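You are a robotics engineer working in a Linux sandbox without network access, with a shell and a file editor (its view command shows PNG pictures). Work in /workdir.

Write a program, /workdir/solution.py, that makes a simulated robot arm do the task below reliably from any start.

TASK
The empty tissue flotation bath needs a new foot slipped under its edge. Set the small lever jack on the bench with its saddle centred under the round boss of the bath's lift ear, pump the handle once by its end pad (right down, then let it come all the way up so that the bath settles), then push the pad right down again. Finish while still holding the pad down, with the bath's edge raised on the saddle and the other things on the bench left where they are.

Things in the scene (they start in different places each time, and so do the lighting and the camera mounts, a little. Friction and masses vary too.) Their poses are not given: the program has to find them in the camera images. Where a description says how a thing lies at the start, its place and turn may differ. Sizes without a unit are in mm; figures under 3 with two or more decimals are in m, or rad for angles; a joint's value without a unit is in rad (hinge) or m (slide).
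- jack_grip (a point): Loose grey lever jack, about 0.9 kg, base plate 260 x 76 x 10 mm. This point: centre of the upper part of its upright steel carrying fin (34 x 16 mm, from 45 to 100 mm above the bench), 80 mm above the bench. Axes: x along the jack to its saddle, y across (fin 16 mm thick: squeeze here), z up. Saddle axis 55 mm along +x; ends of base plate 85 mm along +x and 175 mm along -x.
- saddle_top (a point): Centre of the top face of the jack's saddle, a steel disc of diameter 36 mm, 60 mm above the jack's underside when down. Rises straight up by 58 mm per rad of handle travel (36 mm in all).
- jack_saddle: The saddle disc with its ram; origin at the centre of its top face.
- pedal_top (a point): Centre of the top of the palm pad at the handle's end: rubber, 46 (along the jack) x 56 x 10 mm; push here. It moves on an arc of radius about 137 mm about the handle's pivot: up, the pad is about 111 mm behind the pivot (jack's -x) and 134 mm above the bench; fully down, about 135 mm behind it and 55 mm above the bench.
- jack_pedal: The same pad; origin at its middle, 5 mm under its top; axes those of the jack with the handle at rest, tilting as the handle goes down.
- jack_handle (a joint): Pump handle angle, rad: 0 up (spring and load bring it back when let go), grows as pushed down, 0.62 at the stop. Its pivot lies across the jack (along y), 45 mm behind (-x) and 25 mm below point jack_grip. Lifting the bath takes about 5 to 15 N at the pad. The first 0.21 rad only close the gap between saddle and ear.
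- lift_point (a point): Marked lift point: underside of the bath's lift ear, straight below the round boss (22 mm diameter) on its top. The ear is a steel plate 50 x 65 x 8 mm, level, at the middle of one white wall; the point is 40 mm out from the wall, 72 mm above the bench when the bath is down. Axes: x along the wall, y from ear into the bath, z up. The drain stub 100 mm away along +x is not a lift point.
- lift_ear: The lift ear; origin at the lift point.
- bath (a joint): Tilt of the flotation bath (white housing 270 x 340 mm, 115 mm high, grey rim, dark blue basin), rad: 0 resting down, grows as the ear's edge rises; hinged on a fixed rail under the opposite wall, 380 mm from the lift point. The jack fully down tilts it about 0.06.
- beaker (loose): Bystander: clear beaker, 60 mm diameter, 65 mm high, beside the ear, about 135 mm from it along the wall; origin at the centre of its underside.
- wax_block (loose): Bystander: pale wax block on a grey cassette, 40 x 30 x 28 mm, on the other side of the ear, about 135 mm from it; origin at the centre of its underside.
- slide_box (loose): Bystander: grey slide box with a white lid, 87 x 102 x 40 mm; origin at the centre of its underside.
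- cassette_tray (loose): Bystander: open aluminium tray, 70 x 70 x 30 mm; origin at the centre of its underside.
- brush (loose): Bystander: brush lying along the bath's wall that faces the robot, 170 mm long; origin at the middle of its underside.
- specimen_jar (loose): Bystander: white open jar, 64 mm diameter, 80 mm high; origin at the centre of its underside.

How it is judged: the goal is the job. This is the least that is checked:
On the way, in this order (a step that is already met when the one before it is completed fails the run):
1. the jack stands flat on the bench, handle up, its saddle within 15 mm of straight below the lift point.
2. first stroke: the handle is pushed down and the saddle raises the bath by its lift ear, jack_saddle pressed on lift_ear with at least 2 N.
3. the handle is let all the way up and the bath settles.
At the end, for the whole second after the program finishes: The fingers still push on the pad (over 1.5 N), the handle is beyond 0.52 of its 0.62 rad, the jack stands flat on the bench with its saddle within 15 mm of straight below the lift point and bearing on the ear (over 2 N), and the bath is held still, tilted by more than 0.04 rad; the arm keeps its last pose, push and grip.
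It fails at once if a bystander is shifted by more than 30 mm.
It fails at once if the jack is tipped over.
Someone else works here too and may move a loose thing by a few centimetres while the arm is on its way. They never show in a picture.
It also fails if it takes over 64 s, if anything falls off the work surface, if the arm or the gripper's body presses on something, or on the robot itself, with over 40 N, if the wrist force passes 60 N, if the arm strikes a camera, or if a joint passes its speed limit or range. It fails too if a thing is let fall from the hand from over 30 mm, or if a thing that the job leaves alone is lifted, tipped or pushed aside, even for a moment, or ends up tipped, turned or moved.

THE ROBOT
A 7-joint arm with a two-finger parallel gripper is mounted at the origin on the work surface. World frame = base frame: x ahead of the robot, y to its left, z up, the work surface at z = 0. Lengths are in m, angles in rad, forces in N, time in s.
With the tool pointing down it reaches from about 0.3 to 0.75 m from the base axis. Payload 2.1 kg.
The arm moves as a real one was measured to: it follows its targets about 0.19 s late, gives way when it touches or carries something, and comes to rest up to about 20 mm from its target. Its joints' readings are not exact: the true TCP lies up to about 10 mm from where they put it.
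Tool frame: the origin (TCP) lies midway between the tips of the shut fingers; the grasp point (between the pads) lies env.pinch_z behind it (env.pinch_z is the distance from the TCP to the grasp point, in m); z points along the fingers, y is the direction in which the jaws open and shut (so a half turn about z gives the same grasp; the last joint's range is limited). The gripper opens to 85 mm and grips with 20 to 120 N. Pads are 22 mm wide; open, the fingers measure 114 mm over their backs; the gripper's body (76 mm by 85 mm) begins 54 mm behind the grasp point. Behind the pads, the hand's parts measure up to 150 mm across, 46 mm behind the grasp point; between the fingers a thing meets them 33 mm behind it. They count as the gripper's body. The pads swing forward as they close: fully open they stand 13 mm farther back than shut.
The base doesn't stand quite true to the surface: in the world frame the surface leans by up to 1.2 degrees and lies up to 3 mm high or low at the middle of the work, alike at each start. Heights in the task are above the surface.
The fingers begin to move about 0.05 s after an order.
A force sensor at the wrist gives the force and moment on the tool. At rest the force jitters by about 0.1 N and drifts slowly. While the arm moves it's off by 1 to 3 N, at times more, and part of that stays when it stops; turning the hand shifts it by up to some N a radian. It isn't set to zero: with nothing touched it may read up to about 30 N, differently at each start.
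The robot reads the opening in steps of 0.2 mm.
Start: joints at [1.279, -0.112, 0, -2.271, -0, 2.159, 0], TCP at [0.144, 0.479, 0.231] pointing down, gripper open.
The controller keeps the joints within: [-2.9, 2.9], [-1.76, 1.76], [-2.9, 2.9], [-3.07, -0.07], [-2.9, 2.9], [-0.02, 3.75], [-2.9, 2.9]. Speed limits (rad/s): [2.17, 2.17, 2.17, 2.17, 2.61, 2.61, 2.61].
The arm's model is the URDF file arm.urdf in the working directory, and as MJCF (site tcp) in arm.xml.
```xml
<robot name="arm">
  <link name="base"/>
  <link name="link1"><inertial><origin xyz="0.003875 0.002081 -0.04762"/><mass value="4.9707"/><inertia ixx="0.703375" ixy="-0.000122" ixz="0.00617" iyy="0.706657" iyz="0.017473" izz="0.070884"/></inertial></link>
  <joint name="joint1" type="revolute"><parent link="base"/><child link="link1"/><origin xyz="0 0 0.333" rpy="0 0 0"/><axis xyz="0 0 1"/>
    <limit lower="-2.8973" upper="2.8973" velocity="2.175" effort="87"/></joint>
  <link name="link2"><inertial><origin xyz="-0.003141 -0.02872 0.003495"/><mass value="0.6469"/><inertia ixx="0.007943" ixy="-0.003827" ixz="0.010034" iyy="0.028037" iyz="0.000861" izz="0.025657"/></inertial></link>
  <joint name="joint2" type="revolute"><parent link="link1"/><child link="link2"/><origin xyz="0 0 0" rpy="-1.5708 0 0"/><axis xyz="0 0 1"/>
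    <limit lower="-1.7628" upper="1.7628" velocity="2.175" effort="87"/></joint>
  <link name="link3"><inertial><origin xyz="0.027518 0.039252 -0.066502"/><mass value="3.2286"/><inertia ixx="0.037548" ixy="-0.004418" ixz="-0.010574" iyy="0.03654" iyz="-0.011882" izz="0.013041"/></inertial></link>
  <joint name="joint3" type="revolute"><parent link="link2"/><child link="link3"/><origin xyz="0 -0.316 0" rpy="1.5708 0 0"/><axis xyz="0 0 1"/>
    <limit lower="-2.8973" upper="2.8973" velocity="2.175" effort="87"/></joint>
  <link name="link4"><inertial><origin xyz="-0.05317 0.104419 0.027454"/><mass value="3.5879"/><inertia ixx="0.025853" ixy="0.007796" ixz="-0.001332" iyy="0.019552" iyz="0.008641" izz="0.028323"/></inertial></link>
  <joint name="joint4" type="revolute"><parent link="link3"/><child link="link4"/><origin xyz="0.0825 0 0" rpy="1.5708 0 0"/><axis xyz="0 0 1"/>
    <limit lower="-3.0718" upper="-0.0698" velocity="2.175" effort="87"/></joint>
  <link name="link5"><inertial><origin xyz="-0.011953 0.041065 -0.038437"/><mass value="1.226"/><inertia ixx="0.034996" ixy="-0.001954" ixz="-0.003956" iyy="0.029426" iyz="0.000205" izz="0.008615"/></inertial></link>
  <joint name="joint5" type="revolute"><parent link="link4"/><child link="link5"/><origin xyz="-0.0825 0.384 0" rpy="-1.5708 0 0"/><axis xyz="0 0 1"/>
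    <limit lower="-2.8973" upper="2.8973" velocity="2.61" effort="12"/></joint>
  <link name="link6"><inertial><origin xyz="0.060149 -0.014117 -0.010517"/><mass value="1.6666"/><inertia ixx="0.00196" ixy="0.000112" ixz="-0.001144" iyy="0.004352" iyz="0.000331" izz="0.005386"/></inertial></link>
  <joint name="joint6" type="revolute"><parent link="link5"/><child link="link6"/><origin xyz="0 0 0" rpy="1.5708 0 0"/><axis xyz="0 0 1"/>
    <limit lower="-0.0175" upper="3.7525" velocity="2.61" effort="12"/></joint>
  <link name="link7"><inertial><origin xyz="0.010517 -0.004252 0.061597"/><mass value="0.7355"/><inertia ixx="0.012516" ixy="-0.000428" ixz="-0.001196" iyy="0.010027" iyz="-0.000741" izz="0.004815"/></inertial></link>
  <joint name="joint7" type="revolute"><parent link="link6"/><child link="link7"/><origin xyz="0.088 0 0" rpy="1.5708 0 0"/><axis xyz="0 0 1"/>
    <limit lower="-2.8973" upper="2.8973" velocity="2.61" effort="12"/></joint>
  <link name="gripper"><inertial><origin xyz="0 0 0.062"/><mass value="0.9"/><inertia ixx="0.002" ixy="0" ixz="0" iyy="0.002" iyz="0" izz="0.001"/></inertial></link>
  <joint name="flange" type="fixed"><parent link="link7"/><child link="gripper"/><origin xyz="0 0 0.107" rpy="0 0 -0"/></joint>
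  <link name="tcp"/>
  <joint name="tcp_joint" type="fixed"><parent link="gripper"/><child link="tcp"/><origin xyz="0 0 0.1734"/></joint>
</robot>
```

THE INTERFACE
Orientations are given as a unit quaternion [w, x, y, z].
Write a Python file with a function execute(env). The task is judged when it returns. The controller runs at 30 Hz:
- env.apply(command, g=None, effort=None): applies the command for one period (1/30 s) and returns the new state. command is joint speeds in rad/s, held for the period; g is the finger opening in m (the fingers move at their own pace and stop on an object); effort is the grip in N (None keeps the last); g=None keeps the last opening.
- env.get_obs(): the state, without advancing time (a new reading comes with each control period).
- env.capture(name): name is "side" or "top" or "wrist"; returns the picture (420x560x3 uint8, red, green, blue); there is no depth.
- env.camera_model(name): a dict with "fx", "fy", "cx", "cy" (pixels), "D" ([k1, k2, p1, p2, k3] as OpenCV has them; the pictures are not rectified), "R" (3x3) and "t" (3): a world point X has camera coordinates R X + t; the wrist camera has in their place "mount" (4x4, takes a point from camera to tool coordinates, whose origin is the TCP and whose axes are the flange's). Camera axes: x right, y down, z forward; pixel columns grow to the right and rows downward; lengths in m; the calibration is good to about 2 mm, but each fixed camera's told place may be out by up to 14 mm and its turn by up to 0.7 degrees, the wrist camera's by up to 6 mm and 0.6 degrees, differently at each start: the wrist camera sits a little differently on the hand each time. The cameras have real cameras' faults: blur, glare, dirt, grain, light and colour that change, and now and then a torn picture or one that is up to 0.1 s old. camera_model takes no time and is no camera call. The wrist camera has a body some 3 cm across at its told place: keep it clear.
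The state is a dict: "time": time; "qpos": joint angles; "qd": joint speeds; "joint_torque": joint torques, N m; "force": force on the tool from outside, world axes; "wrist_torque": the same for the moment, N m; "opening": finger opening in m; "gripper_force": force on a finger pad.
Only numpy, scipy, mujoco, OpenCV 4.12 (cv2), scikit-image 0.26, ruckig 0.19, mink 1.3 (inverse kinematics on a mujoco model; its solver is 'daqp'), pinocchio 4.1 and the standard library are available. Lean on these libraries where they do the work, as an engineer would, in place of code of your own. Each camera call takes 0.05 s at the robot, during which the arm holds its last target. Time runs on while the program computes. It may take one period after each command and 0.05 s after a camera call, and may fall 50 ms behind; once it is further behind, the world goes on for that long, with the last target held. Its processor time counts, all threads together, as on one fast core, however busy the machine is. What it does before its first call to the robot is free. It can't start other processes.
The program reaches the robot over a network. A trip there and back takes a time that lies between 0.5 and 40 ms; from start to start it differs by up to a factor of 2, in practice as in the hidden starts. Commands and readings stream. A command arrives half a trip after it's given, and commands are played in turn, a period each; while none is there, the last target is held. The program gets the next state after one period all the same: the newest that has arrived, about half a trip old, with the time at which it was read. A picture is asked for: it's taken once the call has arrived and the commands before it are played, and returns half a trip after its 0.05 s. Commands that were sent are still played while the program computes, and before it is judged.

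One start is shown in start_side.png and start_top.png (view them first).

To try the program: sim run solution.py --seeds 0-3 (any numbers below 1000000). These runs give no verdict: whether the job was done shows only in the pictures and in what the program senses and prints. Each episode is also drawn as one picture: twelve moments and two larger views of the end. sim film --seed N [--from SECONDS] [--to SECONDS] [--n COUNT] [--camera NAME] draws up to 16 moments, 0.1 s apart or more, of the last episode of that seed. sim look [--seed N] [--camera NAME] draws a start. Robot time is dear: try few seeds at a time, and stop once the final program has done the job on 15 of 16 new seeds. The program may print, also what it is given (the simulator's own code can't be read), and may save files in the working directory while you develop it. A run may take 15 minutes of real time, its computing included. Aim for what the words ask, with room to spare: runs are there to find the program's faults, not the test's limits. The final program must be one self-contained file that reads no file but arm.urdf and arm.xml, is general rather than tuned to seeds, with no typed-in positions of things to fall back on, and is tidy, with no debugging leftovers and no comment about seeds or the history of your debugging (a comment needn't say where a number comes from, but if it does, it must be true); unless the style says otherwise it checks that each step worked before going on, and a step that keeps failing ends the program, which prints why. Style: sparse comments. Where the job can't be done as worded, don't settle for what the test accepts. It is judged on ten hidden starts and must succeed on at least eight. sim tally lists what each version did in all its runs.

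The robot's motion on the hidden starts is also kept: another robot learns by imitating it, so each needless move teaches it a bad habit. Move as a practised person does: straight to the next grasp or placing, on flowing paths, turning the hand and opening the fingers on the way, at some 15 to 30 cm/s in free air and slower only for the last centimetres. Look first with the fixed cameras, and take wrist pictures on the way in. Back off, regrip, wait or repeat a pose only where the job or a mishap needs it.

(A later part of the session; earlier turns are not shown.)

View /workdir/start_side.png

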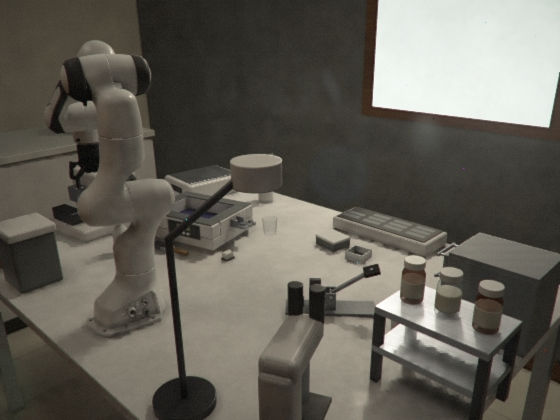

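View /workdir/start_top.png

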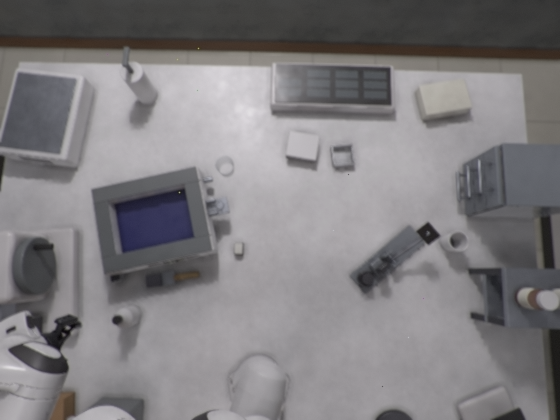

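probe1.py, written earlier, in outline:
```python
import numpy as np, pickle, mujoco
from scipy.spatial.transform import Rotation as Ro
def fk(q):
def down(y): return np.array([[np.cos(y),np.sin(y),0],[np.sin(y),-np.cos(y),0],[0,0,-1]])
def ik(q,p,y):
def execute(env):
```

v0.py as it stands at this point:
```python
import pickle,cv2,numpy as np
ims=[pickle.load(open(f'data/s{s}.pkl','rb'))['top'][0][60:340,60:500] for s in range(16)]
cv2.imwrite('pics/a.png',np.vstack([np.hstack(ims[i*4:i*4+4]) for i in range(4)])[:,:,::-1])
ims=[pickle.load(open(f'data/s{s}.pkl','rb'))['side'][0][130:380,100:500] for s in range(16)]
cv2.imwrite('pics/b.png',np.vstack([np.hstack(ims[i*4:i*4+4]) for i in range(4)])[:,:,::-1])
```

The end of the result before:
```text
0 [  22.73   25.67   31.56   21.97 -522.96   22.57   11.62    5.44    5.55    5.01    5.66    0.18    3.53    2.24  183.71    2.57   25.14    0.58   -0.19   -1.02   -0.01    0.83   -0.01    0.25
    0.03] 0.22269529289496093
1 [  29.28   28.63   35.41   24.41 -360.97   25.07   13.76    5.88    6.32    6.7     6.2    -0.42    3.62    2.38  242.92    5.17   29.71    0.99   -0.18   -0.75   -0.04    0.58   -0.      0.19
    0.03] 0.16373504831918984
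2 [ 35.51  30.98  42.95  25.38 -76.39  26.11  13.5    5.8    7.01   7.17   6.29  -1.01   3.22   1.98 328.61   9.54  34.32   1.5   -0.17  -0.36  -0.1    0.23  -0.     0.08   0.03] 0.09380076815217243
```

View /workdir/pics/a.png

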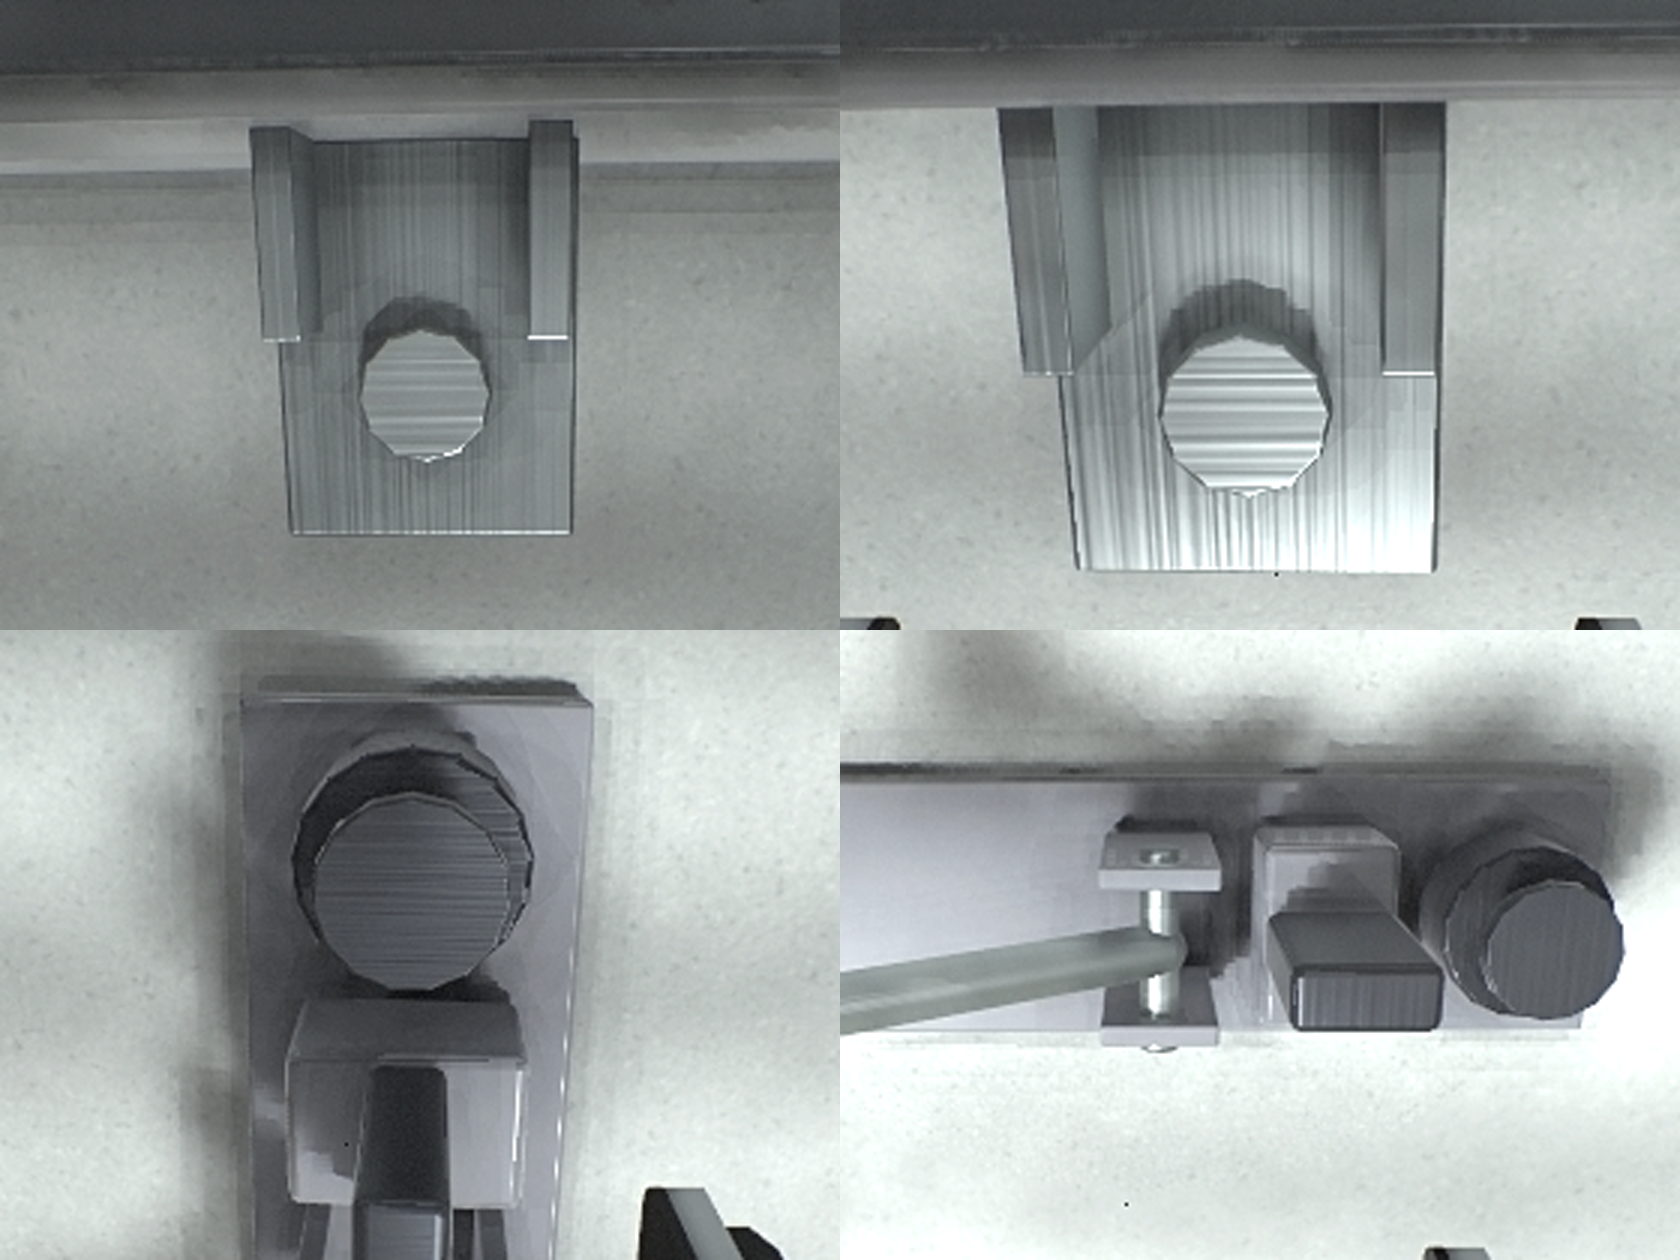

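```bash
cd /workdir; cat > tri.py <<'E'
import pickle,numpy as np,cv2
from probe1 import fk
log,pics,m=pickle.load(open('data/p1.pkl','rb'))
np.set_printoptions(precision=1,suppress=True,linewidth=200)
K=np.array([[m['fx'],0,m['cx']],[0,m['fy'],m['cy']],[0,0,1]])
def ray(i,u,v):
    T=fk(pics[i][0]['qpos'])@m['mount']; n=cv2.undistortPoints(np.array([[[u,v]]],float),K,m['D']).ravel()
    d=T[:3,:3]@np.r_[n,1]; return T[:3,3],d/np.linalg.norm(d)
def tri(name,*obs):
    A=0;b=0;R=[]
    for o in obs:
        c,d=ray(*o); P=np.eye(3)-np.outer(d,d); A=A+P;b=b+P@c;R.append((P,c))
    x=np.linalg.solve(A,b); print(name,x*1e3,[round(np.linalg.norm(P@(x-c))*1e3,1) for P,c in R]); return x
c3=lambda u,v:(3,120+u/3-.33,v/3-.33); c4=lambda u,v:(4,120+(u-840)/3-.33,80+v/3-.33)
tri('earFL',c3(291,535),c4(1078,571),(2,238,155),(1,203,230))
tri('earFR',c3(573,535),c4(1437,572),(2,305,155),(1,246,266))
tri('boss',c3(425,395),c4(1245,414),(2,270,122),(1,241,231))
tri('gusL',c3(263,340),c4(1024,373),(2,234,107),(1,227,211))
tri('gusR',c3(567,339),c4(1436,373),(2,304,107))
tri('gusRi',c3(529,339),c4(1385,373),(2,295,107))
tri('stub',(3,440,106),(4,480,171),(2,401,103),(1,326,279))
tri('rimL',(2,51,46),(1,143,74),(5,8,58))
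tri('rimR',(2,492,42),(5,496,35))
tri('inner',(1,244,79),(0,20,193))
for n,a,b,c in [('padRL',(6,247,411),(9+1,224,339),(11,610-560+0,1529-1260)),('padRR',(6,306,411),(10,314,339),(11,28,174)),('padFL',(6,247,363),(10,224,266),(11,131,259)),('padFR',(6,307,364),(10,314,266),(11,120,170))]: tri(n,a,b,c)
tri('plRL',(6,246,325),(10,229,248),(7,245,380))
tri('plRR',(6,309,326),(10,313,249),(7,319,382),(11,124,130))
tri('plFR',(6,318,114),(7,336,120),(8,348,124),(11,427,131))
tri('saddle',(6,283,146),(7,288,165),(8,287,188),(11,408,186))
tri('fin',(6,280,220),(7,283,265),(8,283,320),(11,345,203),(10,269,32))
E
python tri.py
```

```text
earFL [458.2  35.7  89.8] [np.float64(1.6), np.float64(3.8), np.float64(2.7), np.float64(3.2)]
earFR [506.4  35.9  86.8] [np.float64(1.9), np.float64(3.2), np.float64(2.7), np.float64(4.0)]
boss [480.9  59.8  93.8] [np.float64(1.4), np.float64(3.8), np.float64(2.8), np.float64(2.8)]
gusL [458.9  70.2 111.4] [np.float64(1.0), np.float64(4.0), np.float64(2.4), np.float64(2.5)]
gusR [503.1  68.3  90.1] [np.float64(1.5), np.float64(0.3), np.float64(1.3)]
gusRi [496.9  68.2  90.1] [np.float64(1.4), np.float64(0.3), np.float64(1.3)]
stub [578.1  71.2  59.1] [np.float64(2.0), np.float64(3.6), np.float64(1.8), np.float64(3.9)]
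rimL [354.3 101.5 124.3] [np.float64(1.0), np.float64(0.7), np.float64(1.3)]
rimR [613.5 108.4 111.1] [np.float64(0.2), np.float64(0.2)]
inner [409.7 158.7 104.6] [np.float64(14.5), np.float64(14.5)]
padRL [ 360.5 -393.3  207.1] [np.float64(9.8), np.float64(2.3), np.float64(9.5)]
padRR [ 326.2 -530.9   44.4] [np.float64(24.0), np.float64(13.6), np.float64(31.5)]
padFL [ 374.4 -371.4  191.2] [np.float64(13.3), np.float64(4.0), np.float64(12.7)]
padFR [ 366.7 -452.    66.7] [np.float64(23.8), np.float64(14.1), np.float64(33.6)]
plRL [ 318.6 -425.5   16.1] [np.float64(2.7), np.float64(5.6), np.float64(4.1)]
plRR [ 362.5 -468.2   -5.8] [np.float64(23.1), np.float64(14.8), np.float64(20.6), np.float64(58.0)]
plFR [ 502.2 -235.6    5.1] [np.float64(20.4), np.float64(19.2), np.float64(19.5), np.float64(58.5)]
saddle [ 470.9 -251.2   46.1] [np.float64(2.8), np.float64(0.9), np.float64(0.6), np.float64(2.5)]
fin [ 439.6 -298.1   94.8] [np.float64(4.5), np.float64(2.0), np.float64(1.6), np.float64(1.5), np.float64(4.8)]
```

```bash
cd /workdir; cat > vis.py <<'E'
import cv2
import numpy as np
from scipy.spatial.transform import Rotation

cv2.setNumThreads(1)


def pose(x, y, z, yaw):
    T = np.eye(4)
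    T[:3, :3] = Rotation.from_euler("z", yaw).as_matrix()
    T[:3, 3] = x, y, z
    return T


def yaw_of(T):
    return np.arctan2(T[1, 0], T[0, 0])


def apply(T, p):
    return np.asarray(p) @ T[:3, :3].T + T[:3, 3]


def wrap(a):
    return (a + np.pi) % (2 * np.pi) - np.pi


# An edge model has one row per sample: point, direction, polarity, drop.
# Polarity 1: darker on the left of the direction, seen from above; 0: either.
# Drop: height of a side face whose lower edge is the outline when the face shows.

def edge(corners, step, polarity=0, drop=0, closed=False):
    corners = np.array(corners, float)
    ends = np.roll(corners, -1, 0) if closed else corners[1:]
    rows = []
    for a, b in zip(corners, ends):
        length = np.linalg.norm(b - a)
        n = max(1, round(length / step))
        for s in (np.arange(n) + 0.5) / n:
            rows.append([*(a + s * (b - a)) / 1000, *(b - a) / length, polarity, drop / 1000])
    return np.array(rows)


def rectangle(x0, x1, y0, y1, z):
    return [(x0, y0, z), (x1, y0, z), (x1, y1, z), (x0, y1, z)]


def circle(x, y, z, radius, n):
    return [(x + radius * np.cos(a), y + radius * np.sin(a), z) for a in np.arange(n) * 2 * np.pi / n]


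class View:
    """One picture, its camera, and its brightness gradients."""

    def __init__(self, image, model, world_to_cam):
        self.image = image
        self.K = np.array([[model["fx"], 0, model["cx"]], [0, model["fy"], model["cy"]], [0, 0, 1]])
        self.D = np.asarray(model["D"], float)
        self.world_to_cam = world_to_cam
        self.centre = np.linalg.inv(world_to_cam)[:3, 3]
        grey = cv2.GaussianBlur(cv2.cvtColor(image, cv2.COLOR_RGB2GRAY).astype(np.float32), (0, 0), 0.9)
        self.log = cv2.log(grey + 0.25 * float(grey.mean()))
        self.grad = cv2.merge([cv2.Sobel(self.log, -1, *d, scale=0.125) for d in ((1, 0), (0, 1))])
        self.level = 0.008 + 3 * float(np.median(np.abs(self.grad[::5, ::5])))
        self.clear = np.zeros(grey.shape, np.uint8)
        self.clear[3:-3, 3:-3] = 1

    def project(self, points):
        """Pixels of world points, and their derivatives by the points."""
        cam = apply(self.world_to_cam, points)
        cam[:, 2] = np.maximum(cam[:, 2], np.abs(cam[:, :2]).max(1) / 1.2)
        uv, jac = cv2.projectPoints(cam, np.zeros(3), np.zeros(3), self.K, self.D)
        return uv[:, 0], jac[:, 3:6].reshape(-1, 2, 3) @ self.world_to_cam[:3, :3]

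    def on_plane(self, pixels, z):
        rays = cv2.undistortPoints(np.reshape(pixels, (-1, 1, 2)).astype(float), self.K, self.D)[:, 0]
        rays = np.c_[rays, np.ones(len(rays))] @ self.world_to_cam[:3, :3]
        return self.centre + rays * (z - self.centre[2]) / rays[:, 2:]

    def hide(self, points):
        hull = cv2.convexHull(self.project(points)[0].astype(np.int32))
        cv2.fillConvexPoly(self.clear, hull, 0)

    def samples(self, model, T):
        """Where the model's edge samples fall: world point, pixel, derivative, normal, visibility."""
        points, along = apply(T, model[:, :3]), model[:, 3:6] @ T[:3, :3].T
        face_shows = np.sum(np.cross(along, T[:3, 2]) * (self.centre - points), 1) > 0
        points = points - np.outer(face_shows * model[:, 7], T[:3, 2])
        uv, jac = self.project(points)
        tangent = np.einsum("nij,nj->ni", jac, along)
        normal = tangent[:, ::-1] * [-1, 1] / np.linalg.norm(tangent, axis=1, keepdims=True)
        return points, uv, jac, normal, self.read(self.clear, uv[:, None], cv2.INTER_NEAREST)[:, 0] > 0

    @staticmethod
    def read(picture, pixels, interpolation=cv2.INTER_LINEAR):
        return cv2.remap(picture, pixels.astype(np.float32), None, interpolation)

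    def strength(self, pixels, normal, polarity):
        """Evidence from 0 to 1 for an edge with the sample's normal at each of its pixels."""
        g = self.read(self.grad, pixels)
        nx, ny = normal.T[:, :, None].astype(np.float32)
        across = g[..., 0] * nx + g[..., 1] * ny
        across = np.where(polarity[:, None] > 0, across, np.abs(across))
        across = np.maximum(across - np.abs(g[..., 0] * ny - g[..., 1] * nx), 0)
        return across / (across + self.level) * self.read(self.clear, pixels, cv2.INTER_NEAREST)

    def search(self, model, T, reach, step, turns):
        """The best-scoring pose on a level grid of shifts and turns about T."""
        ticks = np.arange(-reach, reach + step / 2, step)
        shifts = np.stack(np.meshgrid(ticks, ticks), -1).reshape(-1, 2).astype(np.float32)
        best_score, best = -1, T
        for turn in turns:
            turned = T @ pose(0, 0, 0, turn)
            _, uv, jac, normal, _ = self.samples(model, turned)
            pixels = shifts @ jac[:, :, :2].transpose(0, 2, 1).astype(np.float32) + uv[:, None].astype(np.float32)
            score = self.strength(pixels, normal, model[:, 6]).mean(0)
            k = score.argmax()
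            if score[k] > best_score:
                best_score, best = score[k], pose(*shifts[k], 0, 0) @ turned
        return best, best_score

    def refine(self, model, T, sigma, spans=(8, 5, 3, 2, 2)):
        """Fit the pose to nearby edges. Returns it, the share of visible samples met, and their count."""
        moved = np.zeros(6)
        prior = np.diag(1 / np.square(sigma))
        for span in spans:
            points, uv, jac, normal, seen = self.samples(model, T)
            offsets = np.linspace(-span, span, 25)
            evidence = self.strength(uv[:, None] + offsets[:, None] * normal[:, None], normal, model[:, 6])
            k = (evidence * (1 - 0.35 * (offsets / span) ** 2)).argmax(1)
            miss, found = offsets[k], evidence[np.arange(len(k)), k] * seen
            pull = np.einsum("ni,nij->nj", normal, jac)
            A = np.c_[pull, np.cross(points - T[:3, 3], pull)]
            delta = np.zeros(6)
            for _ in range(3):
                weight = found ** 2 / (1 + ((miss - A @ delta) / (0.3 * span)) ** 2) / 4
                delta = np.linalg.solve(A.T * weight @ A + prior, A.T * weight @ miss - prior @ moved)
            moved += delta
            T = T.copy()
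            T[:3, :3] = Rotation.from_rotvec(delta[3:]).as_matrix() @ T[:3, :3]
            T[:3, 3] += delta[:3]
        met = (found > 0.3) & (np.abs(miss - A @ delta) < 1.2)
        return T, met.sum() / max(seen.sum(), 1), int(seen.sum())
E
cat > dims.py <<'E'
import pickle,numpy as np,cv2,itertools
from probe1 import fk
from vis import *
log,pics,m=pickle.load(open('data/p1.pkl','rb'))
np.set_printoptions(precision=1,suppress=True,linewidth=200)
def wv(i):
    T=fk(pics[i][0]['qpos']); return View(pics[i][1],m,np.linalg.inv(T@m['mount']))
def draw(v,model,T,s=2,gain=1.4):
    im=cv2.resize(cv2.convertScaleAbs(v.image,alpha=gain),None,fx=s,fy=s,interpolation=cv2.INTER_CUBIC)
    _,uv,_,n,seen=v.samples(model,T)
    for p,ok in zip(uv,seen):
        if ok: cv2.circle(im,tuple(np.round((p+.5)*s-.5).astype(int).tolist()),1,(255,0,0),-1)
    return im
def jack(d,step=5):
    c,s=np.cos(d['tilt']/100),np.sin(d['tilt']/100)
    pad=[(d['px']+a*c,b,d['pz']-a*s) for a,b,_ in rectangle(-23,23,-28,28,0)]
    return np.vstack([edge(rectangle(-175,85,-38,38,10),step*1.6,1,10,True),edge(pad,step,1,0,True),
      edge(circle(55,0,60,18,20),step,0,0,True),edge(circle(55,0,d['cz'],d['cr'],16)[12:]+circle(55,0,d['cz'],d['cr'],16)[:5],step,1),edge(rectangle(-17,17,-8,8,100),step,0,0,True),
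      edge([(d['b0'],-d['bw'],45),(d['b1'],-d['bw'],45),(d['b1'],d['bw'],45),(d['b0'],d['bw'],45)],step)])
def bath(d,step=4):
    g=d['gz'];gy=d['gy'];go=d['go'];gi=d['gi']
    return np.vstack([edge([(-25,8,80),(-25,-25,80),(25,-25,80),(25,8,80)],step),edge(circle(0,0,d['bz'],11,12),step,0,0,True),
      edge([(-go,38,g),(-go,gy,g),(-gi,gy,g),(-gi,38,g)],step),edge([(go,38,g),(go,gy,g),(gi,gy,g),(gi,38,g)],step),
      edge(rectangle(-d['rw'],d['rw'],d['r0'],d['r1'],115),step*3,1,0,True),edge(rectangle(-d['iw'],d['iw'],d['i0'],d['i1'],115),step*3,0,0,True),
      edge([(100-d['sr'],38,d['sz']),(100-d['sr'],d['sy'],d['sz']),(100+d['sr'],d['sy'],d['sz']),(100+d['sr'],38,d['sz'])],step)])
def tune(f,d,views,Ts,rounds=3,rng=6):
    sig=[.03,.03,.02,.02,.02,.2]
    for r in range(rounds):
        for i,v in enumerate(views): Ts[i],q,n=v.refine(f(d),Ts[i],sig); 
        def sc(d):
            mo=f(d); t=0
            for v,T in zip(views,Ts):
                _,uv,_,n,seen=v.samples(mo,T); t+=v.strength(uv[:,None],n,mo[:,6]).sum()/len(mo)
            return t
        for k in d:
            c=d[k]+np.arange(-rng,rng+.1,.5)/(1+r); d[k]=float(c[np.argmax([sc({**d,k:x}) for x in c])])
        print({k:round(x,1) for k,x in d.items()})
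    for i,v in enumerate(views):
        Ts[i],q,n=v.refine(f(d),Ts[i],sig); print(Ts[i][:3,3]*1e3,Rotation.from_matrix(Ts[i][:3,:3]).as_euler('xyz',True),round(q,2),n)
if __name__=='__main__':
    dj=dict(tilt=30,px=-156,pz=134,cz=46,cr=22,b0=-22,b1=22,bw=24)
    V=[wv(i) for i in (6,7,8,10,11,12)]; Ts=[v.search(jack(dj),pose(.44,-.3,0,1.0),.03,.002,np.arange(-.1,.1,.02))[0] for v in V]
    tune(jack,dj,V,Ts)
    cv2.imwrite('pics/a.png',np.vstack([np.hstack([draw(V[i],jack(dj),Ts[i]) for i in r]) for r in ((0,2),(3,4))])[:,:,::-1])
    db=dict(gz=94,gy=9,go=24,gi=17,bz=87,rw=132,r0=44,r1=376,iw=80,i0=95,i1=325,sr=7,sy=11,sz=55)
    V=[wv(i) for i in (0,1,2,3,4,5)]; Ts=[v.search(bath(db),pose(.482,.06,0.003,0),.02,.002,np.arange(-.06,.06,.02))[0] for v in V]
    tune(bath,db,V,Ts)
    cv2.imwrite('pics/b.png',np.vstack([np.hstack([draw(V[i],bath(db),Ts[i]) for i in r]) for r in ((0,1),(2,4))])[:,:,::-1])
E
time python dims.py
```

View /workdir/pics/a.png

View /workdir/pics/b.png

```text
{'tilt': 28.0, 'px': -156.0, 'pz': 134.0, 'cz': 48.5, 'cr': 22.5, 'b0': -16.0, 'b1': 16.0, 'bw': 24.5}
{'tilt': 26.8, 'px': -155.8, 'pz': 134.0, 'cz': 48.8, 'cr': 22.5, 'b0': -13.5, 'b1': 16.0, 'bw': 23.2}
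{'tilt': 25.9, 'px': -155.6, 'pz': 134.0, 'cz': 48.9, 'cr': 22.5, 'b0': -13.7, 'b1': 16.2, 'bw': 23.4}
[ 443.5 -298.5    3.4] [-0.3  0.3 58.4] 0.89 201
[ 445.  -292.5   10.4] [ 0.5 -1.  58.5] 0.78 161
[ 444.8 -291.2   10.7] [ 0.7  0.2 59. ] 0.87 146
[ 435.4 -293.9   -0.2] [ 1.1  0.3 58.5] 0.74 138
[ 435.3 -299.    -0. ] [ 0.   0.8 58.4] 0.82 201
[ 435.6 -302.8   -1.9] [-1.1  1.  58.8] 0.87 146
{'gz': 96.5, 'gy': 8.0, 'go': 24.0, 'gi': 17.5, 'bz': 85.5, 'rw': 131.5, 'r0': 44.5, 'r1': 379.0, 'iw': 80.5, 'i0': 94.0, 'i1': 323.0, 'sr': 1.5, 'sy': 10.0, 'sz': 55.5}
{'gz': 97.2, 'gy': 9.0, 'go': 23.8, 'gi': 17.5, 'bz': 85.2, 'rw': 131.5, 'r0': 44.5, 'r1': 378.2, 'iw': 80.8, 'i0': 93.0, 'i1': 323.0, 'sr': 0.0, 'sy': 7.0, 'sz': 52.5}
{'gz': 95.2, 'gy': 7.0, 'go': 21.8, 'gi': 15.5, 'bz': 83.2, 'rw': 129.5, 'r0': 42.5, 'r1': 376.2, 'iw': 78.8, 'i0': 91.0, 'i1': 321.0, 'sr': -2.0, 'sy': 5.0, 'sz': 50.5}
/workdir/vis.py:39: RuntimeWarning: invalid value encountered in divide
  rows.append([*(a + s * (b - a)) / 1000, *(b - a) / length, polarity, drop / 1000])
numpy/linalg/_linalg.py:2431: RuntimeWarning: invalid value encountered in det
  r = _umath_linalg.det(a, signature=signature)
Traceback (most recent call last):
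  File "/workdir/dims.py", line 47, in <module>
    tune(bath,db,V,Ts)
    ~~~~^^^^^^^^^^^^^^
  File "/workdir/dims.py", line 39, in tune
    Ts[i],q,n=v.refine(f(d),Ts[i],sig); print(Ts[i][:3,3]*1e3,Rotation.from_matrix(Ts[i][:3,:3]).as_euler('xyz',True),round(q,2),n)
                                                              ~~~~~~~~~~~~~~~~~~~~^^^^^^^^^^^^^^
  File "scipy/spatial/transform/_rotation.pyx", line 1159, in scipy.spatial.transform._rotation.Rotation.from_matrix
numpy.linalg.LinAlgError: SVD did not converge

real	0m11.647s
user	0m11.649s
sys	0m0.220s
```

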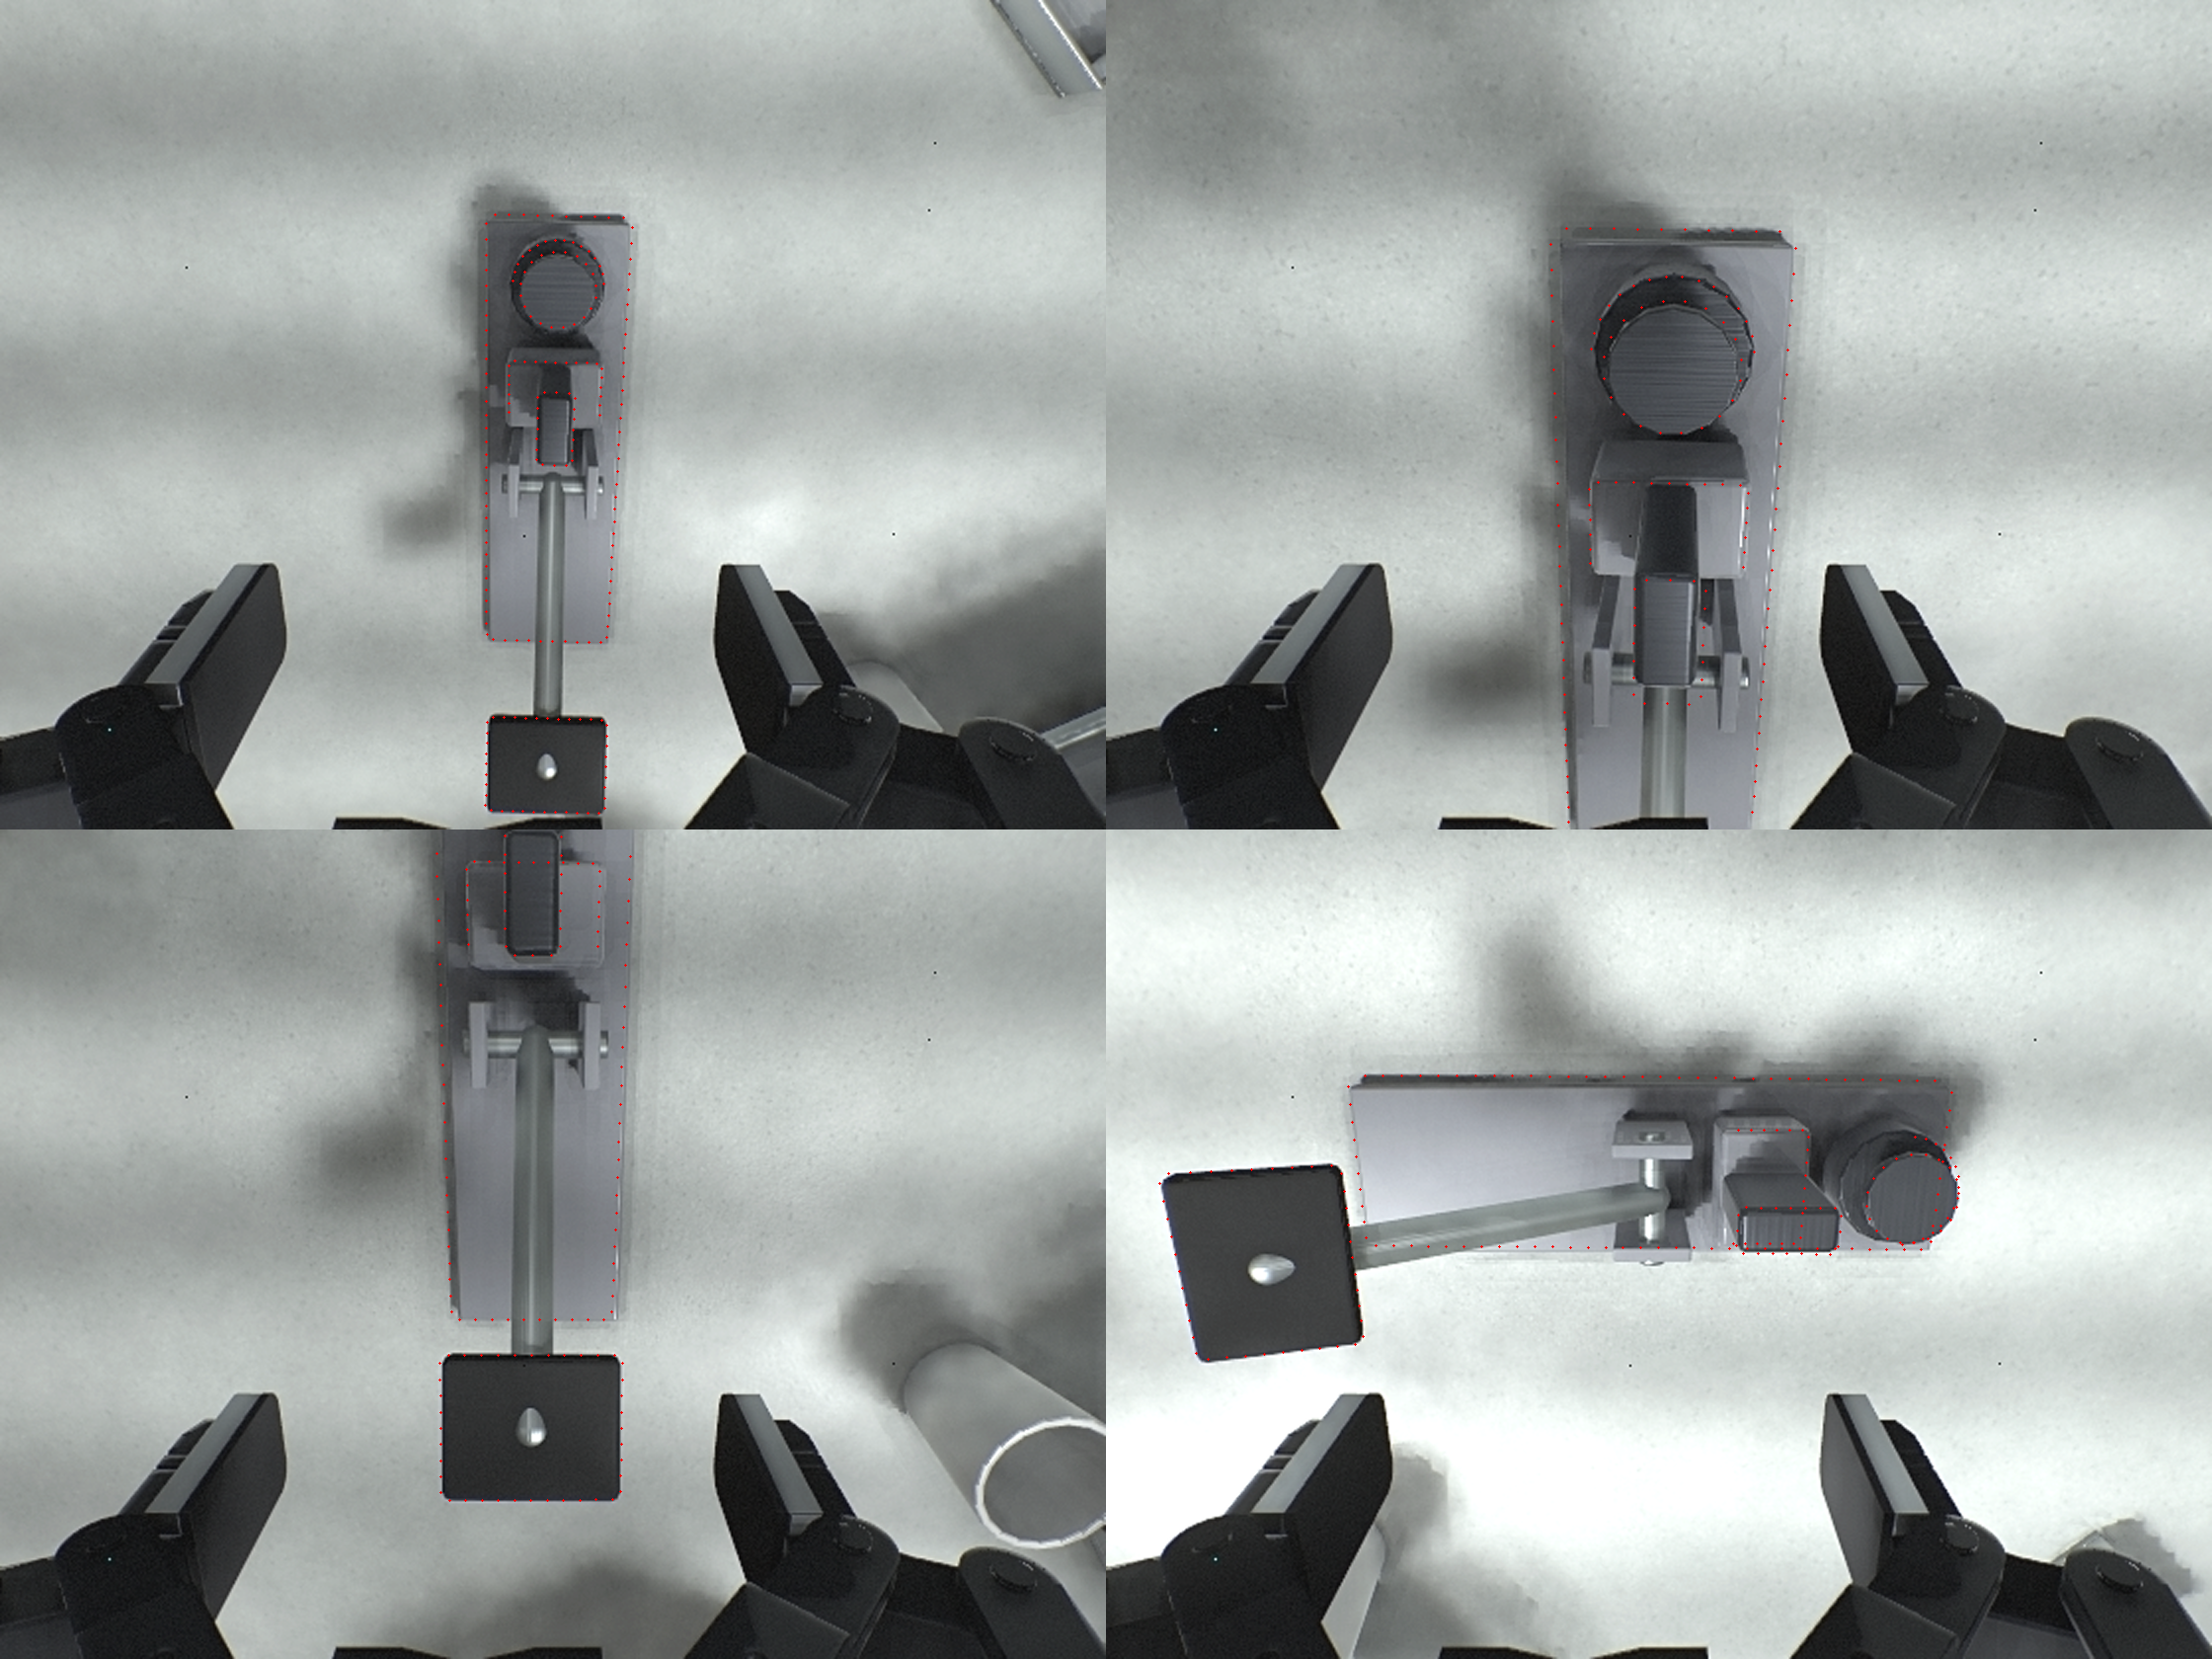

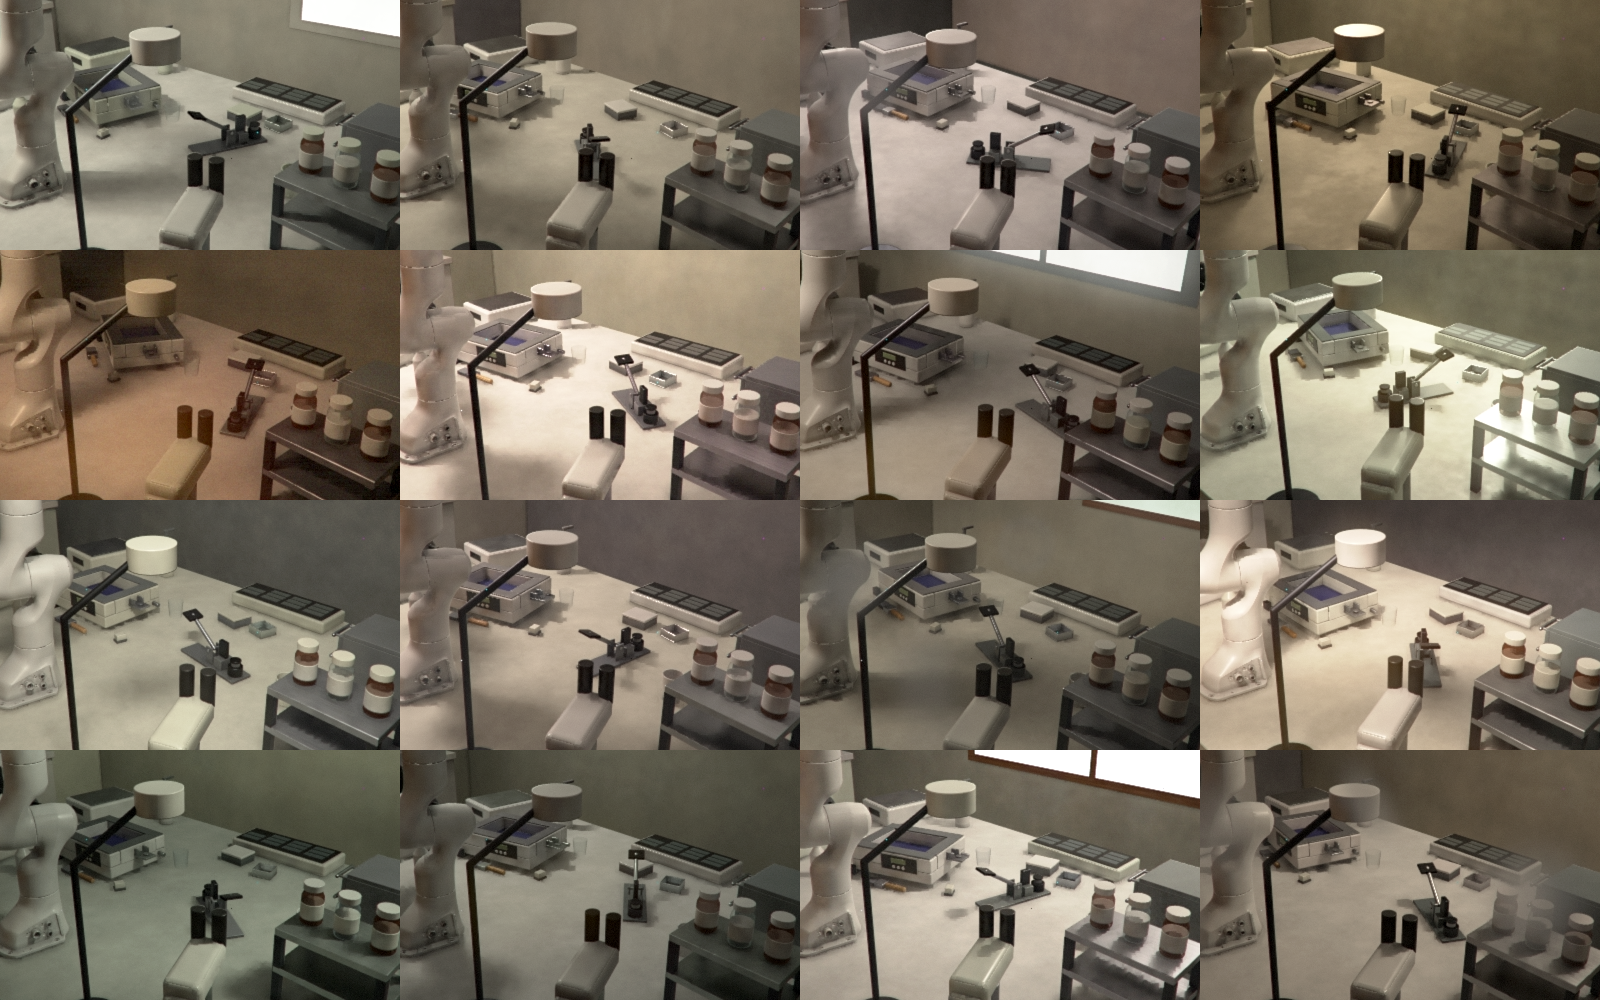

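```bash
cd /workdir; python - <<'E'
s=open('vis.py').read()
s=s.replace("def search(self, model, T, reach, step, turns):","def search(self, model, T, reach, step, turns=(0,), rises=(0,)):")
s=s.replace("""        for turn in turns:
            turned = T @ pose(0, 0, 0, turn)""","""        for turn, rise in itertools.product(turns, rises):
            turned = T @ pose(0, 0, rise, turn)""").replace("import cv2\n","import itertools\nimport cv2\n",1).replace("0.008 + 3","0.02 + 3").replace("spans=(8, 5, 3, 2, 2)","spans=(5, 3, 2, 2)")
open('vis.py','w').write(s)
s=open('dims.py').read()
s=s.replace("tilt=30,px=-156,pz=134,cz=46,cr=22,b0=-22,b1=22,bw=24","tilt=28,px=-156,pz=134,cz=48,cr=22.5,b0=-17,b1=17,bw=24")
s=s.replace(".03,.002,np.arange(-.1,.1,.02))",".02,.001,np.arange(-.02,.06,.01),np.arange(-.012,.012,.003))").replace(".02,.002,np.arange(-.06,.06,.02))",".02,.001,np.arange(-.04,.04,.01),np.arange(-.012,.012,.003))")
s=s.replace("gz=94,gy=9,go=24,gi=17,bz=87,rw=132,r0=44,r1=376,iw=80,i0=95,i1=325,sr=7,sy=11,sz=55","gz=96,gy=9,go=24,gi=18,bz=86,rw=132,r0=44,r1=376,iw=80,i0=94,i1=324,sr=9.1,sy=11,sz=50").replace("rng=6","rng=4").replace("s=2,gain","s=1.6,gain")
open('dims.py','w').write(s)
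E
time python dims.py
```

View /workdir/pics/b.png

```text
{'tilt': 28.0, 'px': -156.0, 'pz': 134.0, 'cz': 48.5, 'cr': 22.5, 'b0': -15.0, 'b1': 16.5, 'bw': 23.5}
{'tilt': 27.2, 'px': -156.0, 'pz': 133.8, 'cz': 48.8, 'cr': 22.5, 'b0': -14.2, 'b1': 16.2, 'bw': 23.2}
{'tilt': 27.4, 'px': -155.8, 'pz': 133.8, 'cz': 49.1, 'cr': 22.5, 'b0': -13.9, 'b1': 16.1, 'bw': 23.4}
[ 443.5 -298.3    3.5] [-0.2  0.1 58.4] 0.87 201
[ 445.  -292.5   10.3] [ 0.4 -1.  58.4] 0.75 161
[ 444.9 -291.2   10.6] [ 0.7  0.2 59. ] 0.84 146
[ 435.1 -293.5   -0.2] [ 1.2  0.2 58.6] 0.71 138
[ 435.4 -299.    -0.3] [ 0.1  0.8 58.4] 0.8 201
[ 435.6 -302.7   -1.9] [-1.1  1.  58.8] 0.84 146
{'gz': 96.0, 'gy': 8.0, 'go': 24.0, 'gi': 17.5, 'bz': 85.5, 'rw': 131.5, 'r0': 44.0, 'r1': 378.0, 'iw': 80.0, 'i0': 94.0, 'i1': 323.0, 'sr': 8.6, 'sy': 8.0, 'sz': 49.5}
{'gz': 96.5, 'gy': 8.0, 'go': 24.0, 'gi': 17.5, 'bz': 85.5, 'rw': 131.5, 'r0': 44.0, 'r1': 378.0, 'iw': 80.8, 'i0': 93.2, 'i1': 322.5, 'sr': 8.6, 'sy': 7.8, 'sz': 49.0}
{'gz': 96.5, 'gy': 8.0, 'go': 24.0, 'gi': 17.5, 'bz': 85.7, 'rw': 131.5, 'r0': 44.0, 'r1': 377.5, 'iw': 80.9, 'i0': 92.9, 'i1': 322.7, 'sr': 8.6, 'sy': 7.9, 'sz': 48.7}
[493.3  61.4   6. ] [ 0.5 -0.4  1.2] 0.82 83
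[484.2  55.4   4. ] [-0.5  0.3  1. ] 0.79 166
[480.6  57.5   1.8] [-0.6 -0.2  1.2] 0.99 122
[478.9  59.    3.6] [-1.   0.3  1.8] 0.92 114
[480.   60.9   2.7] [-0.7 -0.3  1.8] 0.89 108
[479.6  58.7   3.2] [-0.4  0.4  1.3] 0.95 119

real	0m29.313s
user	0m29.583s
sys	0m0.172s
```

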